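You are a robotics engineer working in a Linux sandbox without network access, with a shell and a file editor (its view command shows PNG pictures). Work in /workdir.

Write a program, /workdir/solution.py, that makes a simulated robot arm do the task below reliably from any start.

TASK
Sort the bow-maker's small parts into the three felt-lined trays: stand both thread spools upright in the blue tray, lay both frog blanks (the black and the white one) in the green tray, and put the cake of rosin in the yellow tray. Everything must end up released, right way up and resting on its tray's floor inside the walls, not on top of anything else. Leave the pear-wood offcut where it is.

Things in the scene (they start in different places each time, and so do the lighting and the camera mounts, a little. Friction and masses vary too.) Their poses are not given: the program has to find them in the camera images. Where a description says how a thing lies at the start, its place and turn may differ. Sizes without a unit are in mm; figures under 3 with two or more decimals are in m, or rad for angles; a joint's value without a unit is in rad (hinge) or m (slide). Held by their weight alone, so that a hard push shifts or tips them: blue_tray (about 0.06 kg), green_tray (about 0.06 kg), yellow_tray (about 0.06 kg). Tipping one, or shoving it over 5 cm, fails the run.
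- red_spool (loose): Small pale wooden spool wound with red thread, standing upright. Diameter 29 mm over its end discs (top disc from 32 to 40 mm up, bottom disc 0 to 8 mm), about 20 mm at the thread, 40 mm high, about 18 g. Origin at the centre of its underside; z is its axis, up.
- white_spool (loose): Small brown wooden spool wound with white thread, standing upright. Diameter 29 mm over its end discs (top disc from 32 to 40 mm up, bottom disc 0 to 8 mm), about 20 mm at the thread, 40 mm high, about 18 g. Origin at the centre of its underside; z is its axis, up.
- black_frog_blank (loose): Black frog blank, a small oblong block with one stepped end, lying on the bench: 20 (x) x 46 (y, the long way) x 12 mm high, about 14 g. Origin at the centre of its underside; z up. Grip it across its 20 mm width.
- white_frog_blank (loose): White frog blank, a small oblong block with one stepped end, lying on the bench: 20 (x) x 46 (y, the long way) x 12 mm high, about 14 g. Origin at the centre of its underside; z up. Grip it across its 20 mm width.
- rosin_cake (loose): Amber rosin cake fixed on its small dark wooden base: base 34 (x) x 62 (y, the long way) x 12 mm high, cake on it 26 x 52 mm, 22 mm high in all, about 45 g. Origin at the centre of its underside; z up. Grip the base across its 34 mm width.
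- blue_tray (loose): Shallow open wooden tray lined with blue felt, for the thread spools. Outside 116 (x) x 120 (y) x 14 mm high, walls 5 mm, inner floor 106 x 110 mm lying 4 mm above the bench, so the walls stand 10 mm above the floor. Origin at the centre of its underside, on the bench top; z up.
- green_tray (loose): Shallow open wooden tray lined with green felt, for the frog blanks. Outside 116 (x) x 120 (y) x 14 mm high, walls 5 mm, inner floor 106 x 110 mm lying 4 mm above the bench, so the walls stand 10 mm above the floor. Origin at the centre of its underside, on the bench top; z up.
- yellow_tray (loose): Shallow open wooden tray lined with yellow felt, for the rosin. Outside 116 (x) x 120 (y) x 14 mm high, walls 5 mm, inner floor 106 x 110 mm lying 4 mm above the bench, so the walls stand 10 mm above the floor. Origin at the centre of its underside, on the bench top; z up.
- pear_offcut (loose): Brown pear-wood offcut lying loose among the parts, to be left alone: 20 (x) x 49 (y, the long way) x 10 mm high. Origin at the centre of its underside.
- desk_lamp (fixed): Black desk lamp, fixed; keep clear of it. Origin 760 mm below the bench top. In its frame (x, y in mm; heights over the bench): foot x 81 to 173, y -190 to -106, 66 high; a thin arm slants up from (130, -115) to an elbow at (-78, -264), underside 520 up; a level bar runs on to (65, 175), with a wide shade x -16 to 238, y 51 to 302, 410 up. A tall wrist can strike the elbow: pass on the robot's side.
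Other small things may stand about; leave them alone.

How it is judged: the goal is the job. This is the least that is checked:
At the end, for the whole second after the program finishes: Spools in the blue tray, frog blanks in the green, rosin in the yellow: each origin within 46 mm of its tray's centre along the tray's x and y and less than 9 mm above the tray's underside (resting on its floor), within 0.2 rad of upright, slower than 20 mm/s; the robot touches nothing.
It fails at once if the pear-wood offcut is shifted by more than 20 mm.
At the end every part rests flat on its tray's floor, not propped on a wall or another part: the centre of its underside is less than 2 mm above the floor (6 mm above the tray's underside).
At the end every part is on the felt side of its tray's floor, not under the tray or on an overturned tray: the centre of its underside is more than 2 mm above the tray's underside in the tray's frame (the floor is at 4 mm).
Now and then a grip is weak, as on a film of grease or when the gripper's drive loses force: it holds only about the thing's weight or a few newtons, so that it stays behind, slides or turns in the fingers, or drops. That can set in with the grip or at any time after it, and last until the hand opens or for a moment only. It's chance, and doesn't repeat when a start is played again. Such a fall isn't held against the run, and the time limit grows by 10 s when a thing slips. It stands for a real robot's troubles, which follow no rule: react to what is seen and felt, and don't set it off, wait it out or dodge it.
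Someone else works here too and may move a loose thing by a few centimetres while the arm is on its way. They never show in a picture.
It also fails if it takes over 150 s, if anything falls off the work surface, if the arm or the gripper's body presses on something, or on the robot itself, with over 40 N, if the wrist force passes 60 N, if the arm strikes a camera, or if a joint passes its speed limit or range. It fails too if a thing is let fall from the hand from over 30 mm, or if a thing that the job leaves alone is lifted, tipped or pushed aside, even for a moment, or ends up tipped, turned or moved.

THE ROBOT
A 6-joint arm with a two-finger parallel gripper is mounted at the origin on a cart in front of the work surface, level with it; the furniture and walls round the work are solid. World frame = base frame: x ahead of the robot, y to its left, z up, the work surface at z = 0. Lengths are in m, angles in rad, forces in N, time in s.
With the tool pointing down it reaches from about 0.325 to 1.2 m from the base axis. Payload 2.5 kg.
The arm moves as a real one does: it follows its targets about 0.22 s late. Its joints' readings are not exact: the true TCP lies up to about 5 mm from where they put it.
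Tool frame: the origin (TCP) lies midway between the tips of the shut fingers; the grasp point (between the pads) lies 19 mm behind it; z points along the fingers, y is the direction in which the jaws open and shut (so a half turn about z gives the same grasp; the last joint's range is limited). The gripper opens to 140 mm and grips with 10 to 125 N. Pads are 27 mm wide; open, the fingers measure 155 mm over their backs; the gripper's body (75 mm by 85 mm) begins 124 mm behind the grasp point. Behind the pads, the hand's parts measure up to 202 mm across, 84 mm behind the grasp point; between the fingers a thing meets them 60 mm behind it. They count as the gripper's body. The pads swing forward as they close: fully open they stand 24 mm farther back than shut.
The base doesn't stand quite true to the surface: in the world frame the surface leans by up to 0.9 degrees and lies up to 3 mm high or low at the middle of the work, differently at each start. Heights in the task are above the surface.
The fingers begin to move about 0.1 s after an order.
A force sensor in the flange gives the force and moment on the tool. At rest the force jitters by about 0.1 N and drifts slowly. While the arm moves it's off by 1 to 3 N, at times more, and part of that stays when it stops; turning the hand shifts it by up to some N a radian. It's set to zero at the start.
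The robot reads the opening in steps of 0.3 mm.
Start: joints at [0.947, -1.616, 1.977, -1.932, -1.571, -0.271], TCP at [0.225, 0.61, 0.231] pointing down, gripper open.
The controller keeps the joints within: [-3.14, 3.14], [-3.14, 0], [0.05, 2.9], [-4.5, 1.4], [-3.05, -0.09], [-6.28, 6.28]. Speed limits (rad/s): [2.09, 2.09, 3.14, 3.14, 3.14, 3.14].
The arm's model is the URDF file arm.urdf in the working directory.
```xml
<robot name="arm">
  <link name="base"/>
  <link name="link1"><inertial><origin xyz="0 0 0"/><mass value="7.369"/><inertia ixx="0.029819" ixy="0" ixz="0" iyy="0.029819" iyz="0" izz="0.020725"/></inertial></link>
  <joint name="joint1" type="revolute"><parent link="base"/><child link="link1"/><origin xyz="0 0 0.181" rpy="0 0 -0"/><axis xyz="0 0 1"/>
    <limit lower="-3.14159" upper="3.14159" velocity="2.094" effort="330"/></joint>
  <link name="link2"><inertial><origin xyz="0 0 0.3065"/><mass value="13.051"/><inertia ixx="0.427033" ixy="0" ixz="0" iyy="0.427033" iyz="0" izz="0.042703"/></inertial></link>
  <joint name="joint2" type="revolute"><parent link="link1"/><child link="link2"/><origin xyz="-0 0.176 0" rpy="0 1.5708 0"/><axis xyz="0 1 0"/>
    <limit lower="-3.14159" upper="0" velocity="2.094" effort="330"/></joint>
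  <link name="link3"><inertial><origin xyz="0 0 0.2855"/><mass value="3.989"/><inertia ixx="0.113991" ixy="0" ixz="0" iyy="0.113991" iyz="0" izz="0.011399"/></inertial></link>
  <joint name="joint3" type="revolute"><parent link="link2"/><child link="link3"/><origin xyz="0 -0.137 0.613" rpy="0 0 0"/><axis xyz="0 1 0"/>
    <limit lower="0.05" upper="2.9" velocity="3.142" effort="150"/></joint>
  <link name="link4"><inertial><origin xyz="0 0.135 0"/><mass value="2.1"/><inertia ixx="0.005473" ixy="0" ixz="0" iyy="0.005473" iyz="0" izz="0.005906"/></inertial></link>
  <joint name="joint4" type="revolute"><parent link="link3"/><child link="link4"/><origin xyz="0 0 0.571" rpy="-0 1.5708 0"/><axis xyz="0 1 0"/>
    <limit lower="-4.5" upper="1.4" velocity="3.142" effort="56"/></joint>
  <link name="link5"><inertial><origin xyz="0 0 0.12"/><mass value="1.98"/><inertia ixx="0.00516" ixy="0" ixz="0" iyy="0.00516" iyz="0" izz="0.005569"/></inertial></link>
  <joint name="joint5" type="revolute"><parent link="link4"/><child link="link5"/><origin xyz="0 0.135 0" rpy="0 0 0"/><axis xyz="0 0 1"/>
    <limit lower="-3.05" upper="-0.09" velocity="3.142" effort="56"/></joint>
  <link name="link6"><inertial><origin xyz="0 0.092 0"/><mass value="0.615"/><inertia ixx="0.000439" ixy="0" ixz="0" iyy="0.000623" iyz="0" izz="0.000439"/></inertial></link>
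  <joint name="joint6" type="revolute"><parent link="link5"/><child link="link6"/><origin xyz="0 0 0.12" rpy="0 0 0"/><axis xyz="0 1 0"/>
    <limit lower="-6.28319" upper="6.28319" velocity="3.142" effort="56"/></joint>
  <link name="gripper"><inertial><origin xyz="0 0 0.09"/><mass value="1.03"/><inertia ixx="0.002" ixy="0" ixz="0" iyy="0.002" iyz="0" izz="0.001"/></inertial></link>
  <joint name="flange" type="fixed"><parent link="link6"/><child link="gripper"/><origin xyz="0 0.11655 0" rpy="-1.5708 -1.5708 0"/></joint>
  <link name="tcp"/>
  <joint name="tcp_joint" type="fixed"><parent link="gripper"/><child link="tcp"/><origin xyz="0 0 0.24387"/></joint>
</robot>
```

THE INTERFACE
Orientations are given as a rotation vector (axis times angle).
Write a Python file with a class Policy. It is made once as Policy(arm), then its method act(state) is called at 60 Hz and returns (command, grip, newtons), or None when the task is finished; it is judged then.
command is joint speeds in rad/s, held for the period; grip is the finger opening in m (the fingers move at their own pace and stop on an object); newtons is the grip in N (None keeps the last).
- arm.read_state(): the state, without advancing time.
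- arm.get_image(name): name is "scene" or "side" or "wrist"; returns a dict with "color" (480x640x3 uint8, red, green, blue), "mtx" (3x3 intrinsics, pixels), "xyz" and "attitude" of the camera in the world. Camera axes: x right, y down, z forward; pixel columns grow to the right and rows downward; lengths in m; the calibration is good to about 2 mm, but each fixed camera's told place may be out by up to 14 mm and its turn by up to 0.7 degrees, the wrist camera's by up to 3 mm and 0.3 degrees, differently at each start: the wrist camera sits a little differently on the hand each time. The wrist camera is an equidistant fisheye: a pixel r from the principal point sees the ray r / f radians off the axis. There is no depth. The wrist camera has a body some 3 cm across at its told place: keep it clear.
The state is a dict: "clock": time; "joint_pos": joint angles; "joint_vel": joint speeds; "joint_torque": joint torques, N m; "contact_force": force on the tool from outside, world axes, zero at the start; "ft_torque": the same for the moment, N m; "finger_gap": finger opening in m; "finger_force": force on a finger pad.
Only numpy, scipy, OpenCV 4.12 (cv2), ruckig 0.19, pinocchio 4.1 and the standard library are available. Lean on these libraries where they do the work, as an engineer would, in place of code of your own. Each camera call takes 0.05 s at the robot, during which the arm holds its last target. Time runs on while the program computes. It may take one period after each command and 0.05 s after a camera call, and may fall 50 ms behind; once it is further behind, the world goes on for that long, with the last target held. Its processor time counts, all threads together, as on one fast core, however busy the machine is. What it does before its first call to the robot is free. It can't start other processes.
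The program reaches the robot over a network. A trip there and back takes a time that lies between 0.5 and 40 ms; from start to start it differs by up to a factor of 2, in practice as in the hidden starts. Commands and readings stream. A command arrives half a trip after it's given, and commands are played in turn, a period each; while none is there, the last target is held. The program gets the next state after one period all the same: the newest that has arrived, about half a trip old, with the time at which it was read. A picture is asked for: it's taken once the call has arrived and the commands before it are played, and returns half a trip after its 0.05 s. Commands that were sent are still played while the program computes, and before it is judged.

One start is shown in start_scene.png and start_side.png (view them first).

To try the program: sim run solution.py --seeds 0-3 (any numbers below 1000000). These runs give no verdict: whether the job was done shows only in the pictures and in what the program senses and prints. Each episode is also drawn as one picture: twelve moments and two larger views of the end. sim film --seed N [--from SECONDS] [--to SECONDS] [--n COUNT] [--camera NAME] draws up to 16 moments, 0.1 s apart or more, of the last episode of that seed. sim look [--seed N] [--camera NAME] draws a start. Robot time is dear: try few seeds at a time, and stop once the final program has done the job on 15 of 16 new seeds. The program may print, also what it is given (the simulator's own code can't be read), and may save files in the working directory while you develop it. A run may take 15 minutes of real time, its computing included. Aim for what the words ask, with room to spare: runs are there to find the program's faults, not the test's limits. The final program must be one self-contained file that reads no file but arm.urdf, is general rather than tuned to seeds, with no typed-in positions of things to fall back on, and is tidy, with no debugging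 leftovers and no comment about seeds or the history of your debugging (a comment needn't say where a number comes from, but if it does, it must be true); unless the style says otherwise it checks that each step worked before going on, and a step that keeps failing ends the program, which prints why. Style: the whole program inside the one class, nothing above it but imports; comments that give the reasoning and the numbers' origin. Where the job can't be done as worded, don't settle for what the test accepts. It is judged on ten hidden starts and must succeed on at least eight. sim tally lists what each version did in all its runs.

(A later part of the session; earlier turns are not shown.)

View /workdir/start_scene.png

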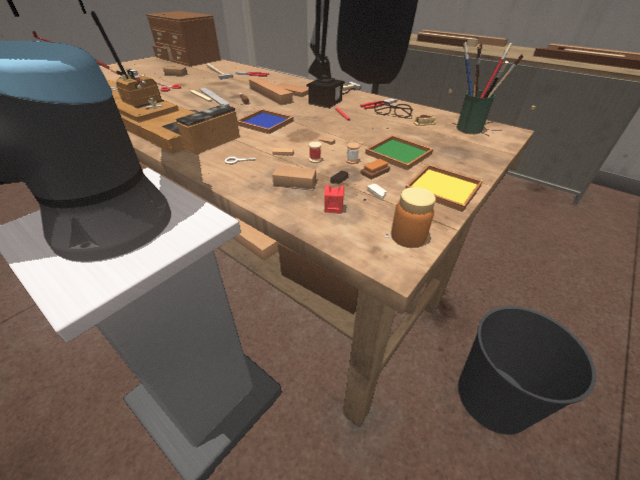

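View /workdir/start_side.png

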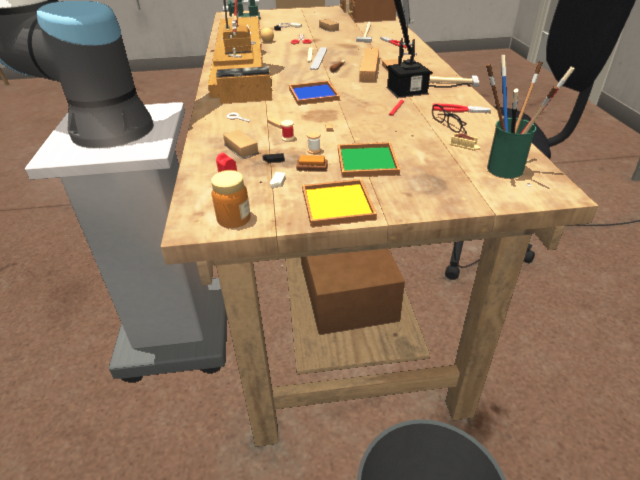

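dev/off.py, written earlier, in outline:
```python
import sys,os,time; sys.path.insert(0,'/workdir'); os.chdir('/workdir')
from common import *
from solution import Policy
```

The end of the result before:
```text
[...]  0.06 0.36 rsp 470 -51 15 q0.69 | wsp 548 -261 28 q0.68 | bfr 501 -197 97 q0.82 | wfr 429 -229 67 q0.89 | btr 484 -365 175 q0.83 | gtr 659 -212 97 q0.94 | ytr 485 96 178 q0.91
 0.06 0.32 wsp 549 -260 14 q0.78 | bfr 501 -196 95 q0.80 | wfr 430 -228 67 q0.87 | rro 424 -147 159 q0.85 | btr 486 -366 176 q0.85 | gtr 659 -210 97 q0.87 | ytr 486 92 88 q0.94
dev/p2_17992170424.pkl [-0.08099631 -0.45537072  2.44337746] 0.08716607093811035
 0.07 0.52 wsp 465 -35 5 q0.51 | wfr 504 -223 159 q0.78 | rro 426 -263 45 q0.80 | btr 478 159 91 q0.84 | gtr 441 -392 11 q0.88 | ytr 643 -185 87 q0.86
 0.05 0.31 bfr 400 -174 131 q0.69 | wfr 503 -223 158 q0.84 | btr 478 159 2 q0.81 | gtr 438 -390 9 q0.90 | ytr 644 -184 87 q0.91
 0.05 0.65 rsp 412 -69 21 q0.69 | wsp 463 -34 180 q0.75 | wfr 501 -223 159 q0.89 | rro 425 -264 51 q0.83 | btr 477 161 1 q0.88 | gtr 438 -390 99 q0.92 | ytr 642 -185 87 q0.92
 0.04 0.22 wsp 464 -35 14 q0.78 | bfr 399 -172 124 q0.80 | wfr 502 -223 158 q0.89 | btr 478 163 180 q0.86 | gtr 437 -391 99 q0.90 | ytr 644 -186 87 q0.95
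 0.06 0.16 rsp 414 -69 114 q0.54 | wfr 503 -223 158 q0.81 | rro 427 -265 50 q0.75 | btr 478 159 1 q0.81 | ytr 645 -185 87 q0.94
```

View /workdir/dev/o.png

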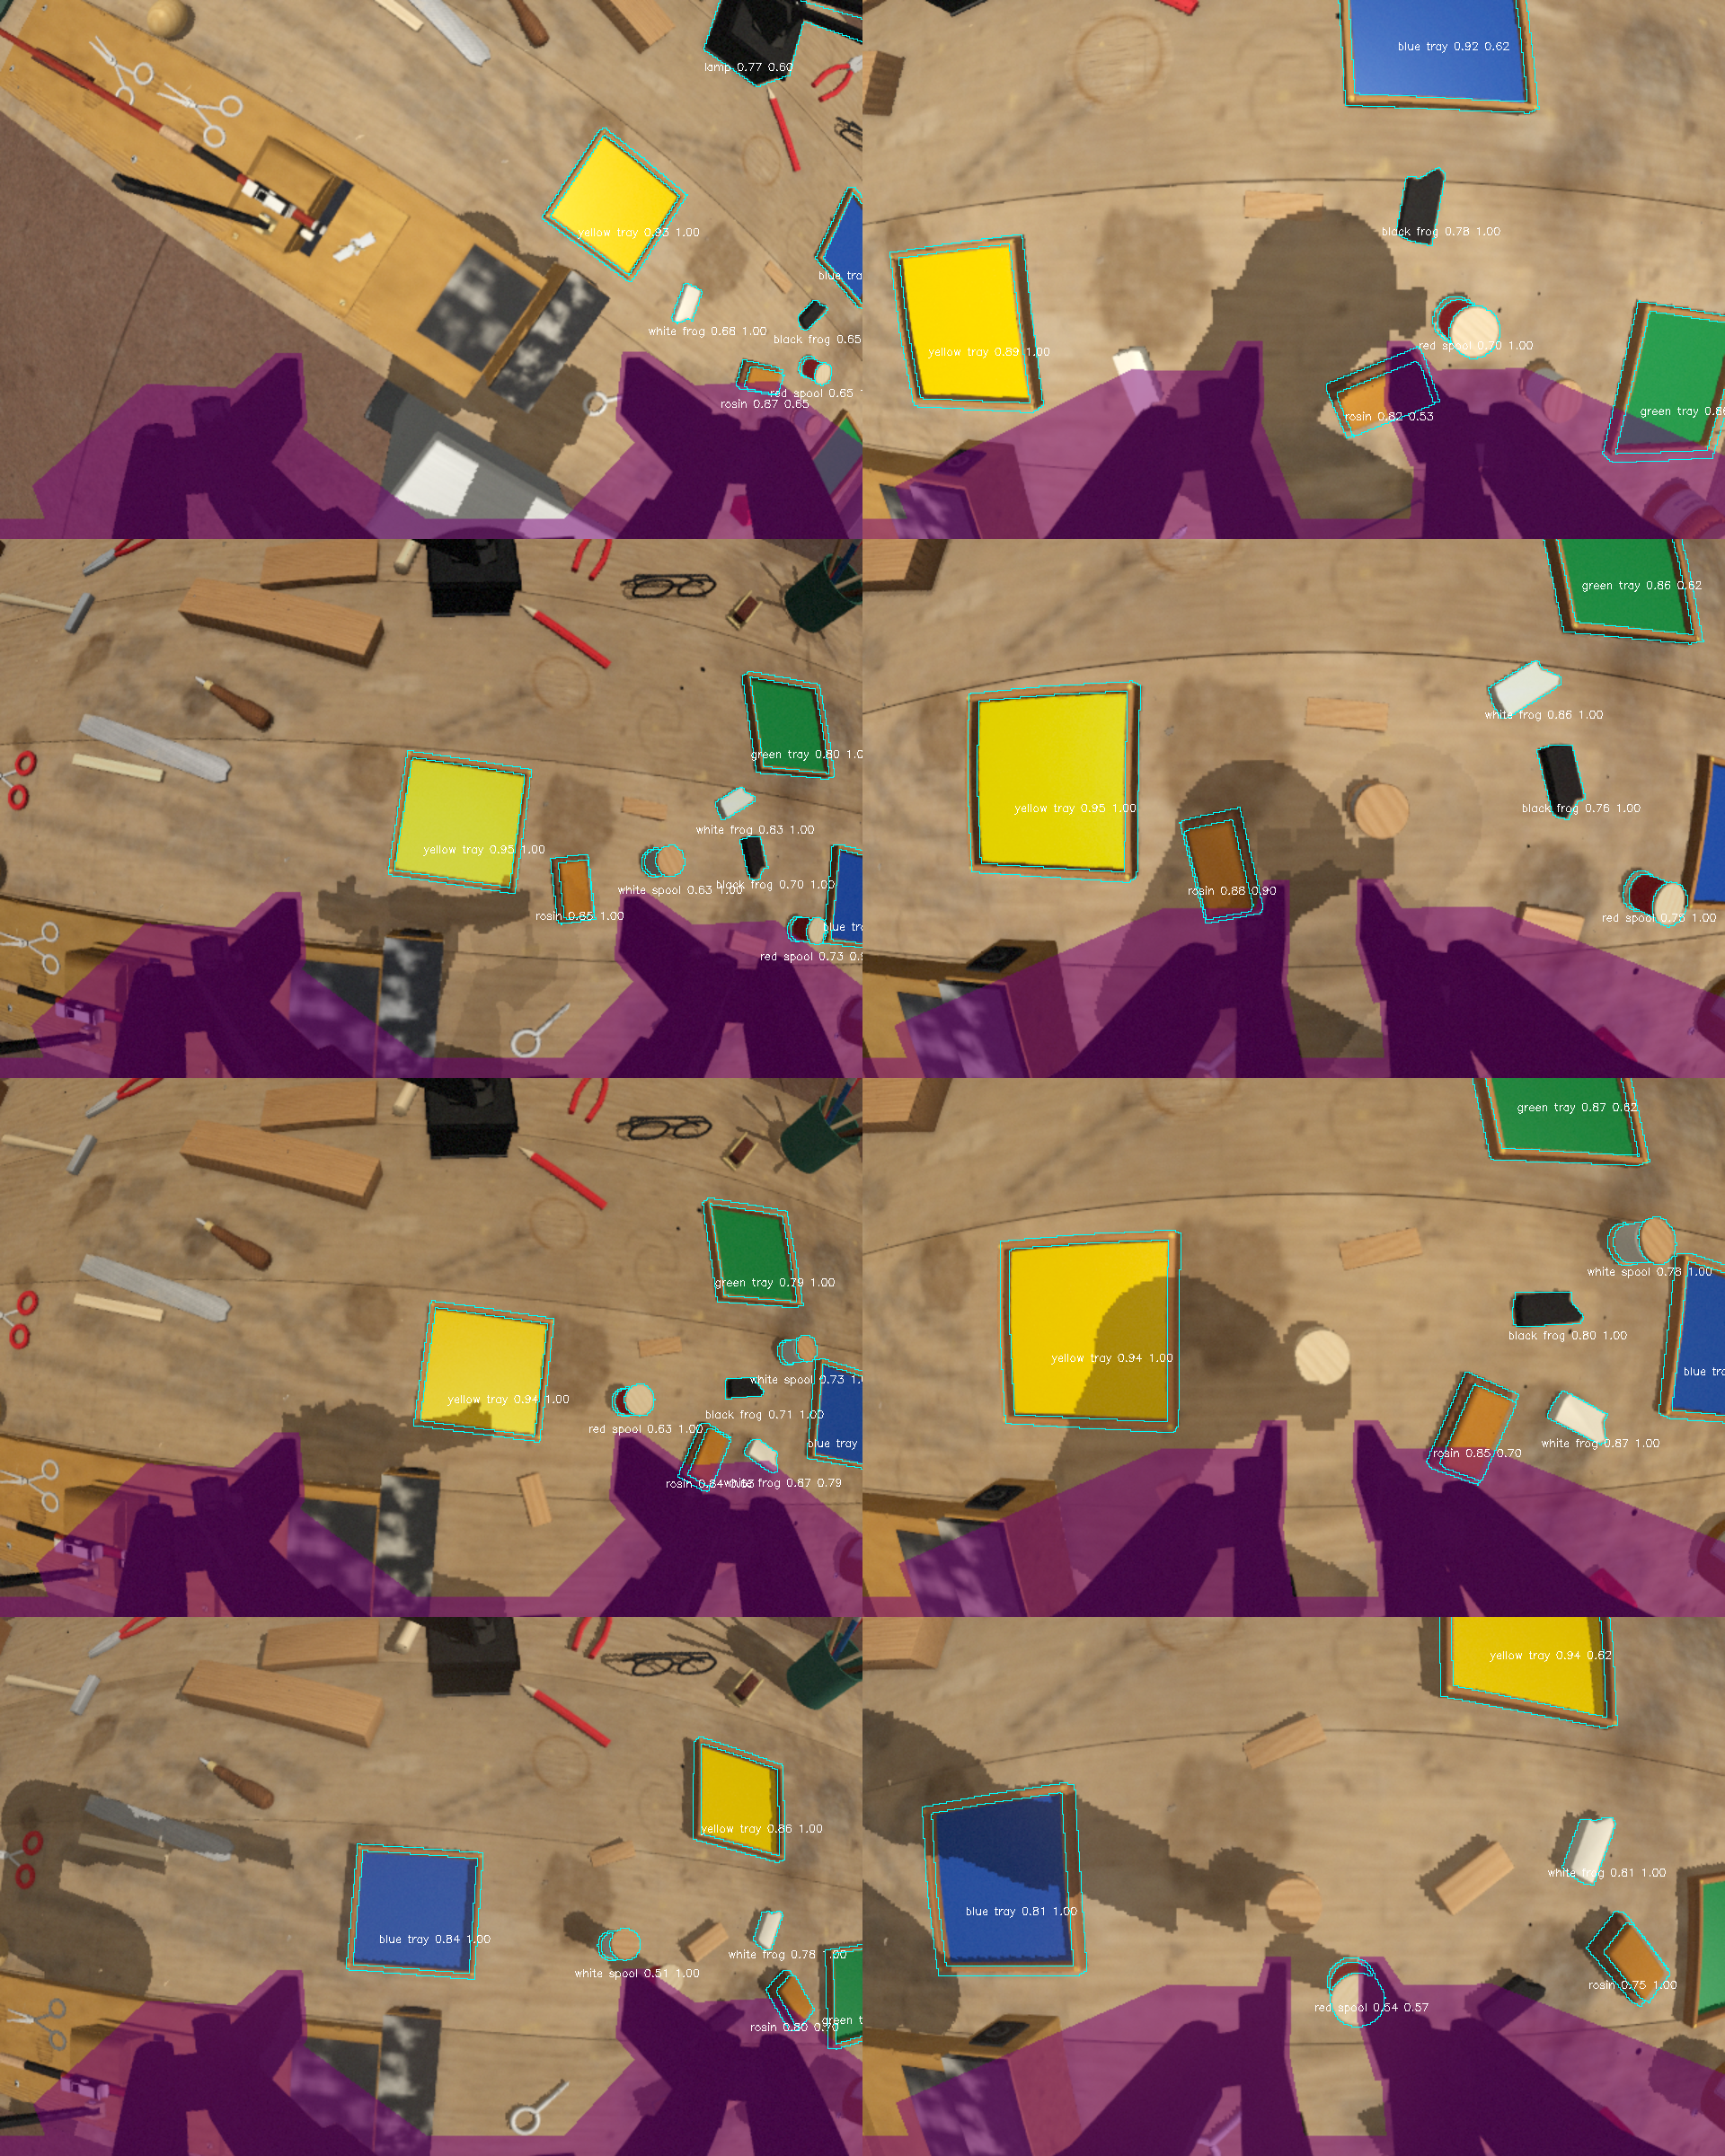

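```bash
cd /workdir; cat > dev/tail.py <<'E'

import pickle, time, os
Base=Policy
class Policy(Base):
    def __init__(s,arm):
        super().__init__(arm); os.makedirs('dev/log',exist_ok=True)
        s.f=open('dev/log/%d.pkl'%(time.time()*1000),'wb'); s.last=None; s.ph=''
        print(s.f.name)
    def act(s,st):
        r=super().act(st); g=s.steps; ph=[]
        while g is not None and hasattr(g,'gi_code'): ph.append(g.gi_code.co_name); g=g.gi_yieldfrom
        pickle.dump(('s',st,s.pose.copy(),s.gap,'/'.join(ph[1:])),s.f); s.f.flush(); return r
    def make_view(s,im):
        pickle.dump(('i',s.state,im,s.camera_shift,s.plane.copy()),s.f); return super().make_view(im)
    def look(s,wanted,held=None):
        r=yield from super().look(wanted,held)
        pickle.dump(('t',dict(s.things),r,s.clutter.astype(np.float16)),s.f)
        s.say('   look '+' '.join('%s(%.0f %.0f %.0f q%.2f s%.2f%s)'%(n,*(s.things[n].pose[:2]*1e3),np.degrees(s.things[n].pose[2]),s.things[n].quality,s.things[n].sight,' LYING'*s.things[n].shape.lying) for n in r if n in wanted))
        return r
    def identify(s,v):
        super().identify(v); s.say('   cam %s lamp %s '%(np.round(s.camera_shift*1e3,1),np.round(s.lamp[39]*1e3))+' '.join('%s(%.0f %.0f q%.2f)'%(n,*(t.pose[:2]*1e3),t.quality) for n,t in s.things.items()))
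    def note_touch(s,xy,h):
        s.say('   touch %.1f doubt %.1f'%((h-s.ground(xy))*1e3,s.bench_doubt(xy)*1e3)); super().note_touch(xy,h)
    def pick(s,n,g):
        s.say('   pick %s yaw %.0f gap %.0f cost %.2f doubtful %s'%(n,np.degrees(g.hand[3]),g.gap*1e3,g.cost,g.doubtful))
        r=yield from super().pick(n,g); s.say('   gap %.1f F %.1f'%(s.state['finger_gap']*1e3,s.state['finger_force'])); return r
E
cat > dev/run.sh <<'E'
cd /workdir; cat solution.py dev/tail.py $2 > dev/devrun.py; sim run dev/devrun.py --seeds $1
E
time sh dev/run.sh 1
```

```text
seed 1: ran (7.39 s)
  peaks (forces smoothed over 0.04 s; joint_speed as a share of its limit): {'wrist_N': 1.84, 'joint_speed': 0.42}
  printed:
    dev/log/1799217728289.pkl
       6.0 s  giving up: cannot find the lamp
seed 1 drawn, picture: /workdir/pics/film_10_1.png
1 run

real	0m36.566s
user	0m0.100s
sys	0m0.045s
```

```bash
cd /workdir; cat >> dev/off.py <<'E'
def load(f):
    out=[]; h=open(f,'rb')
    while True:
        try: out.append(pickle.load(h))
        except Exception: return out
def logs(): return sorted(glob.glob('dev/log/*.pkl'))
E
cat > dev/g.py <<'E'
from off import *
L=[x for x in load(logs()[-1]) if x[0]=='i']; P=Policy(None); out=[]
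for _,st,im,sh,pl in L[1:]:
    P.state=st; P.camera_shift=sh; v=P.classify(P.make_view(im)); a=im['color'].copy()
    for b in P.blobs(v,'lamp'):
        for k in range(4):
            f=P.fit(v,P.shapes['lamp'][0],b+(0,0,k*np.pi/2)); print(f and (f.pose,f.score,f.quality,f.sight))
    for yaw,c in ((0,(0,255,0)),):
        cv2.polylines(a,[P.project(v,P.to_world(np.linspace(*P.lamp_line[:2],20),np.array([.759,.138,yaw]),0)).astype(np.int32)],0,c)
    out.append(cv2.resize(a,None,fx=1.3,fy=1.3))
out.append(cv2.resize((255*(L[1][2]['color'][:180,220:460]/255)**.5).astype(np.uint8),out[0].shape[1::-1]))
save('dev/o.png',np.vstack([np.hstack(out[:2]),np.hstack(out[2:])]))
E
python3 dev/g.py
```

View /workdir/dev/o.png

```text
(array([ 0.52338671, -0.51355165,  0.11732208]), np.float64(-815.085205078125), np.float64(0.2718409422881338), np.float64(0.6666666666666666))
(array([ 0.5246931 , -0.51593331,  1.81809819]), np.float64(-918.2955932617188), np.float64(0.2583591895031006), np.float64(0.6666666666666666))
(array([ 0.52692903, -0.50358999,  3.46836822]), np.float64(-1700.3857421875), np.float64(0.24546990066925073), np.float64(1.0))
(array([ 0.52361328, -0.49150558,  4.68218961]), np.float64(-170.21310424804688), np.float64(0.2977203208200415), np.float64(1.0))
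(array([0.75978096, 0.12903548, 0.18191109]), np.float64(2171.448974609375), np.float64(0.8352699566129892), np.float64(0.22916666666666666))
(array([0.76099778, 0.1346536 , 2.14563954]), np.float64(2032.8056640625), np.float64(0.7538382835284864), np.float64(0.3958333333333333))
(array([0.7626395 , 0.13650001, 3.55742587]), np.float64(2113.55419921875), np.float64(0.80463901513533), np.float64(0.1875))
(array([0.75971826, 0.12991038, 6.44026903]), np.float64(2174.865234375), np.float64(0.8376730588534568), np.float64(0.1875))
```

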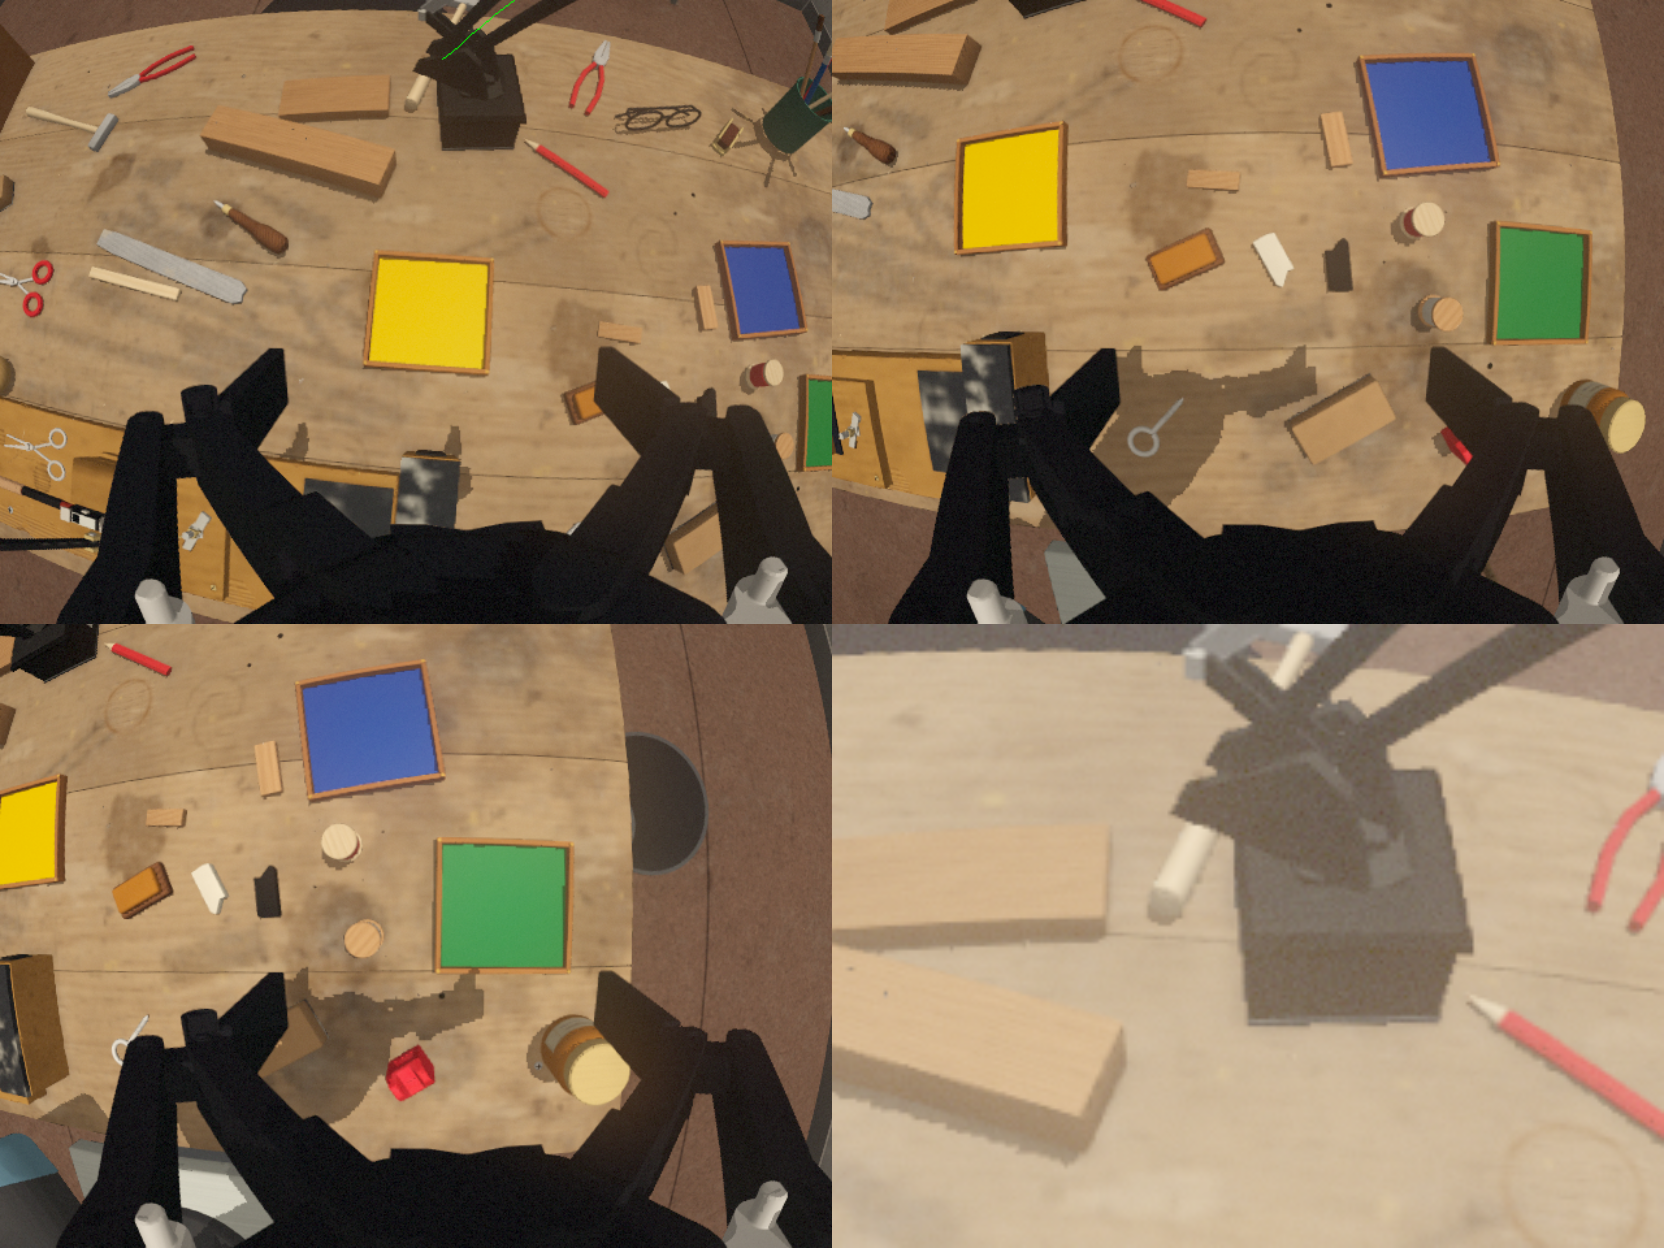

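```bash
cd /workdir; cat > dev/x_lamp.py <<'E'
    def job(s):
        s.align_camera((yield from s.photograph()))
        yield from s.move(s.pose + (-0.02, -0.03, 0.07, 0, 0), 0.35)
        yield from s.move((.47,.13,.24,0,.62), 0.4, bow=(-0.02, -0.02, 0.035))
        yield from s.photograph()
        yield from s.move((.42,-.2,.25,0,.2))
        yield from s.move((.6,-.2,.40,0.1,1.55))
        yield from s.photograph()
        yield from s.move((.62,-.25,.40,.9,1.45))
        yield from s.photograph()
E
sh dev/run.sh 2 dev/x_lamp.py; cat > dev/g.py <<'E'
from off import *
L=[x for x in load(logs()[-1]) if x[0]=='i']; P=Policy(None); out=[]
for _,st,im,sh,pl in L[1:]:
    P.state=st; P.camera_shift=sh; v=P.make_view(im); a=(255*(im['color']/255)**.6).astype(np.uint8)
    for yaw,c in ((0,(0,255,0)),(.1,(255,0,0))):
        l=np.vstack([np.linspace(*P.lamp_line[:2],20),np.linspace(*P.lamp_line[1:],20)])
        cv2.polylines(a,[P.project(v,P.to_world(l,np.array([.759,.136,yaw]),0)).astype(np.int32)],0,c)
    out.append(cv2.resize(a,None,fx=1.5,fy=1.5))
out.append(out[0]*0)
save('dev/o.png',np.vstack([np.hstack(out[:2]),np.hstack(out[2:])]))
E
python3 dev/g.py
```

View /workdir/dev/o.png

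```text
seed 2: ran (13.05 s)
  peaks (forces smoothed over 0.04 s; joint_speed as a share of its limit): {'wrist_N': 11.21, 'joint_speed': 0.94}
  printed:
    dev/log/1799217819067.pkl
seed 2 drawn, picture: /workdir/pics/film_11_2.png
1 run
```

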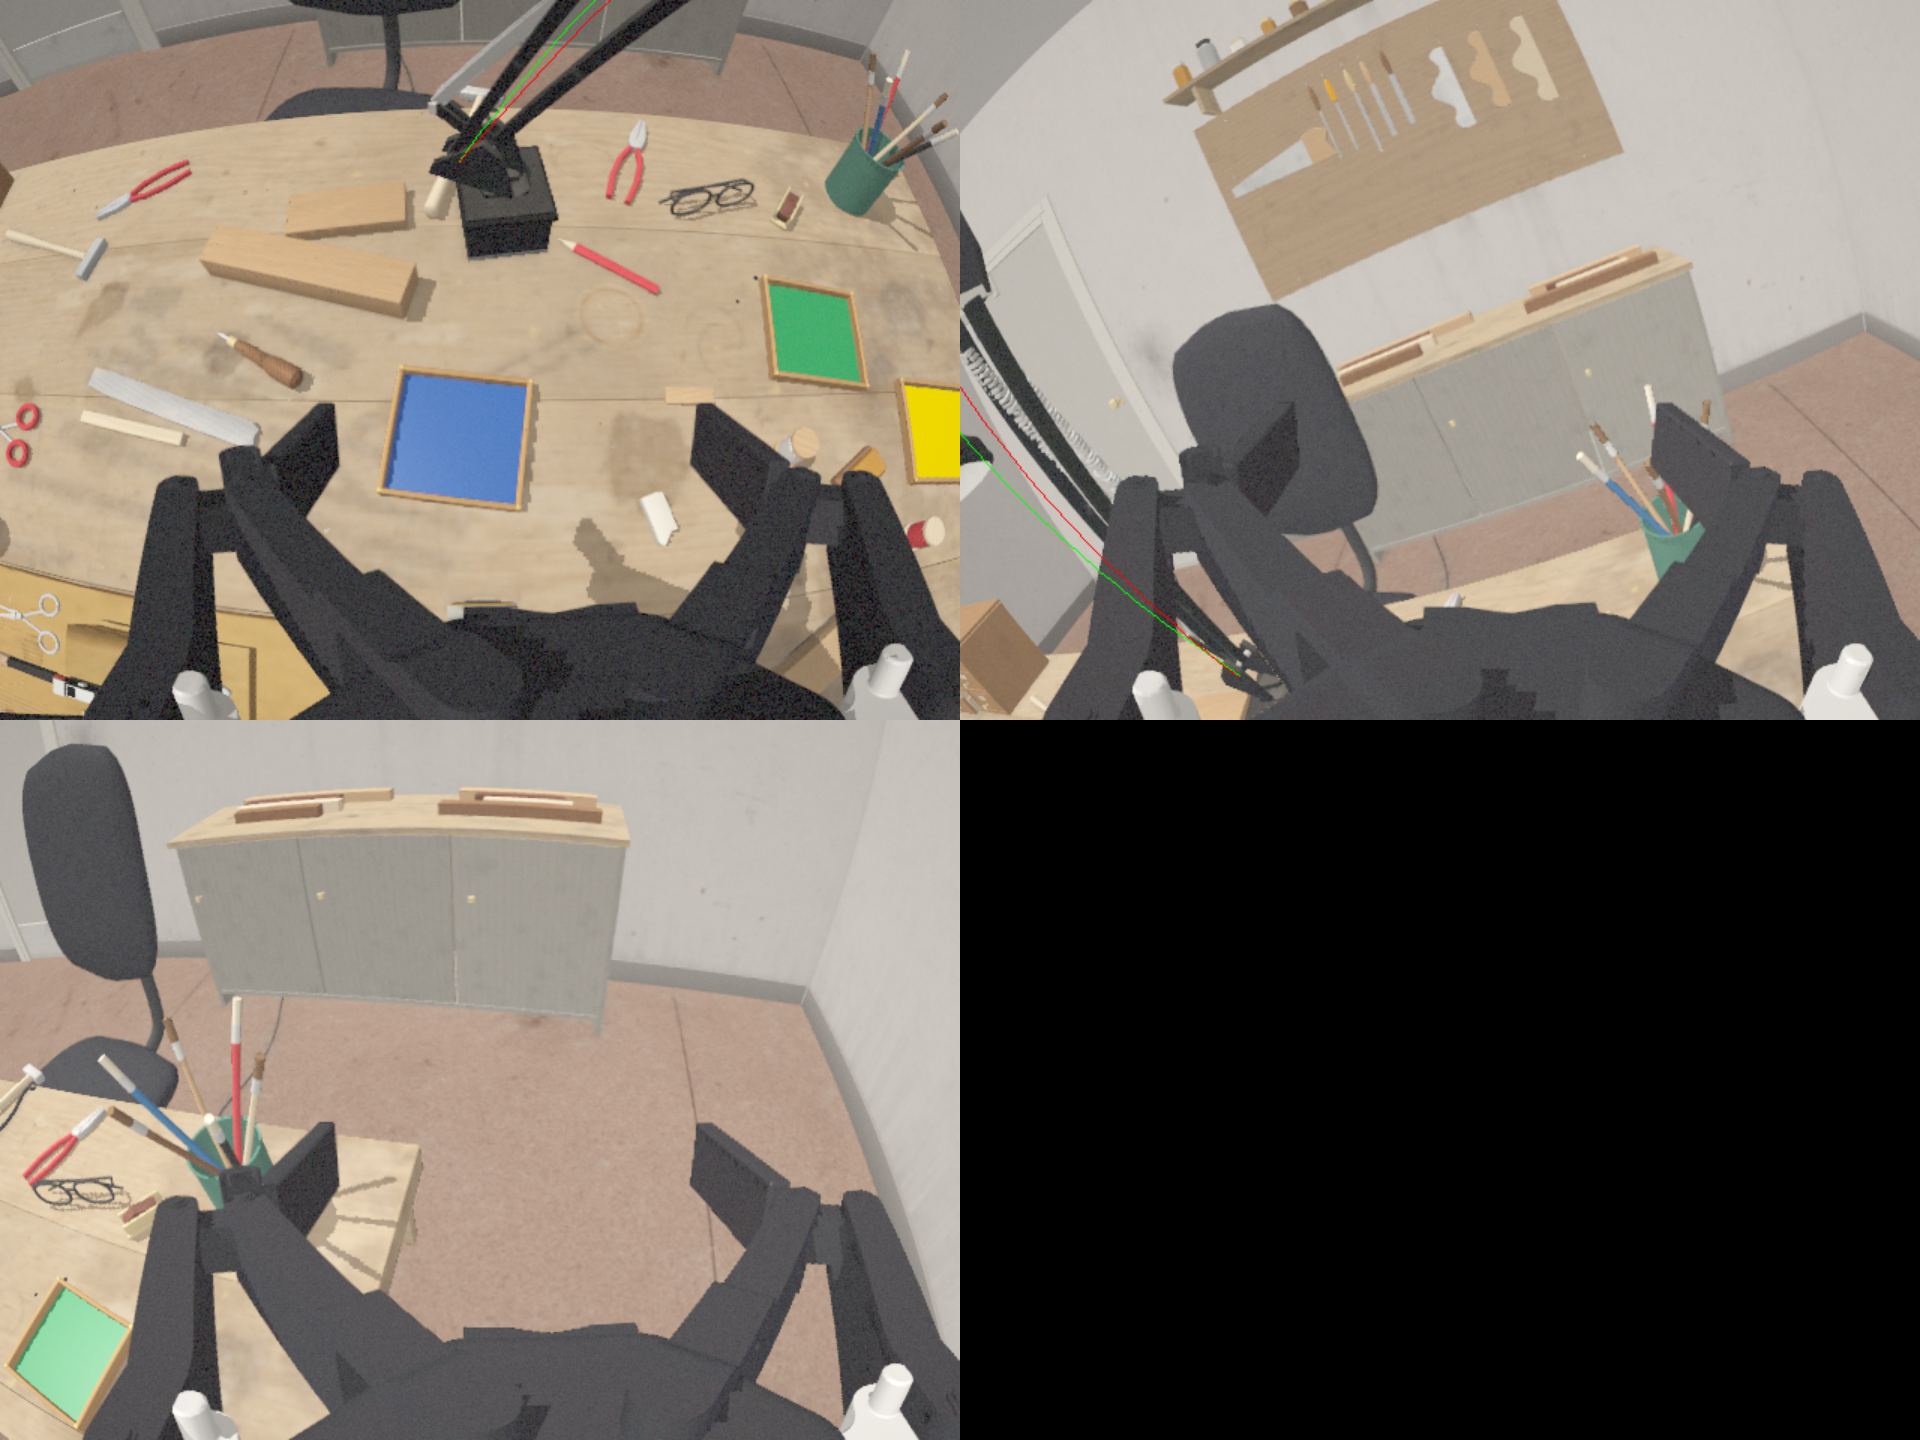

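```bash
cd /workdir; cat > dev/h.py <<'E'
from off import *
from scipy.optimize import least_squares
A=load(logs()[-1]); P=Policy(None)
for x in [x for x in A if x[0]=='s'][300::25]: print(round(x[1]['clock'],2),np.round(x[1]['joint_pos'],2),np.round(x[1]['joint_vel'],1),np.round(x[2],2),np.round(x[1]['contact_force']))
L=[x[2] for x in A if x[0]=='i']
def line(im,a,b,fish=1):
    n=np.cross(ray(im,*a,fish),ray(im,*b,fish)); return n/np.linalg.norm(n),im['xyz']
st,d=pickle.load(open(sorted(glob.glob('dev/p0_*.pkl'))[0],'rb'))
k=1/1.5
v1a=line(L[1],(480*k,118*k),(567*k,0)); v1b=line(L[1],(515*k,130*k),(672*k,0))
v2a=line(L[2],((965-960)*k,370*k),((1100-960)*k,520*k)); v2b=line(L[2],((975-960)*k,300*k),((1110-960)*k,505*k))
sc=line(d['scene'],(790/2.5,130/2.5),(790/2.5,0),0); sd=line(d['side'],(1043/2.5,100/2.5),(1020/2.5,0),0)
for nm,ls in dict(aa=(v1a,v2a),bb=(v1b,v2b),ab=(v1a,v2b),ba=(v1b,v2a),fixed=(sc,sd),asd=(v1a,sd),bsd=(v1b,sd)).items():
    print(nm,[np.round(np.linalg.solve([n[:2] for n,o in ls],[n@o-n[2]*z for n,o in ls])*1e3) for z in (.12,.3,.42,.53)])
E
python3 dev/h.py
```

```text
5.15 [-1.   -2.14  2.33 -1.91 -1.35 -0.99] [-0.3 -0.2  0.1 -0.1  0.5 -0.2] [ 0.45 -0.2   0.28  0.02  0.43] [-2. -2. -1.]
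5.57 [-1.17 -2.25  2.41 -1.96 -1.04 -1.14] [-0.5 -0.2  0.2 -0.1  0.9 -0.4] [ 0.5  -0.2   0.32  0.04  0.79] [-3.  0.  0.]
5.98 [-1.34 -2.31  2.51 -2.01 -0.66 -1.28] [-0.3 -0.   0.3 -0.3  0.9 -0.2] [ 0.55 -0.2   0.36  0.07  1.15] [-2. -1. -1.]
6.4 [-1.38 -2.17  2.65 -2.44 -0.3  -1.15] [ 0.1  1.   0.4 -2.4  0.8  1.5] [ 0.59 -0.2   0.39  0.1   1.49] [-3. -1.  0.]
6.82 [-1.32 -1.65  2.66 -3.44 -0.16 -0.31] [ 0.1  0.5 -0.1 -1.   0.   0.9] [ 0.6  -0.2   0.4   0.1   1.55] [-0. -1. -1.]
7.23 [-1.32 -1.6   2.65 -3.56 -0.16 -0.21] [ 0.  0. -0. -0.  0.  0.] [ 0.6  -0.2   0.4   0.1   1.55] [-2. -1. -1.]
7.65 [-1.32 -1.59  2.65 -3.56 -0.16 -0.2 ] [ 0. -0. -0. -0.  0.  0.] [ 0.6  -0.2   0.4   0.1   1.55] [-2. -1. -1.]
8.07 [-1.32 -1.59  2.65 -3.56 -0.16 -0.2 ] [ 0. -0.  0.  0.  0.  0.] [ 0.6  -0.2   0.4   0.1   1.55] [-2. -0. -1.]
8.48 [-1.32 -1.59  2.65 -3.56 -0.16 -0.2 ] [-0.  0.  0. -0. -0. -0.] [ 0.6  -0.2   0.4   0.1   1.55] [-2. -1. -1.]
8.98 [-1.32 -1.59  2.64 -3.55 -0.15 -0.21] [-0.  -0.  -0.   0.3  0.1 -0.2] [ 0.6  -0.21  0.4   0.21  1.54] [-2.  0. -1.]
9.4 [-1.29 -1.56  2.31 -2.83 -0.26 -0.93] [ 0.2  1.  -1.4  1.4 -1.  -1.4] [ 0.62 -0.24  0.4   0.81  1.46] [-2. -1.  4.]
9.82 [-1.2  -1.26  1.94 -2.6  -0.56 -1.14] [ 0.1  0.2 -0.2  0.1 -0.2 -0.1] [ 0.62 -0.25  0.4   0.9   1.45] [-1. -3. -2.]
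10.23 [-1.19 -1.24  1.92 -2.59 -0.59 -1.15] [-0.  0. -0.  0. -0. -0.] [ 0.62 -0.25  0.4   0.9   1.45] [-2. -1. -0.]
10.65 [-1.19 -1.24  1.92 -2.59 -0.59 -1.15] [-0.  0. -0.  0.  0. -0.] [ 0.62 -0.25  0.4   0.9   1.45] [-2. -1. -0.]
11.07 [-1.19 -1.24  1.92 -2.59 -0.59 -1.15] [-0. -0.  0. -0. -0.  0.] [ 0.62 -0.25  0.4   0.9   1.45] [-2. -1. -0.]
11.48 [-1.19 -1.24  1.92 -2.59 -0.59 -1.15] [-0.  0. -0.  0.  0.  0.] [ 0.62 -0.25  0.4   0.9   1.45] [-2. -1. -0.]
aa [array([785., 149.]), array([699.,  93.]), array([641.,  56.]), array([588.,  21.])]
bb [array([756., 128.]), array([677.,  51.]), array([624.,   0.]), array([576., -46.])]
ab [array([776., 153.]), array([707.,  89.]), array([661.,  47.]), array([619.,   8.])]
ba [array([765., 121.]), array([672.,  55.]), array([610.,  11.]), array([554., -29.])]
fixed [array([767., 140.]), array([691.,  74.]), array([640.,  31.]), array([594.,  -9.])]
asd [array([770., 156.]), array([695.,  95.]), array([645.,  54.]), array([599.,  17.])]
bsd [array([763., 122.]), array([685.,  45.]), array([633.,  -6.]), array([585., -53.])]
```

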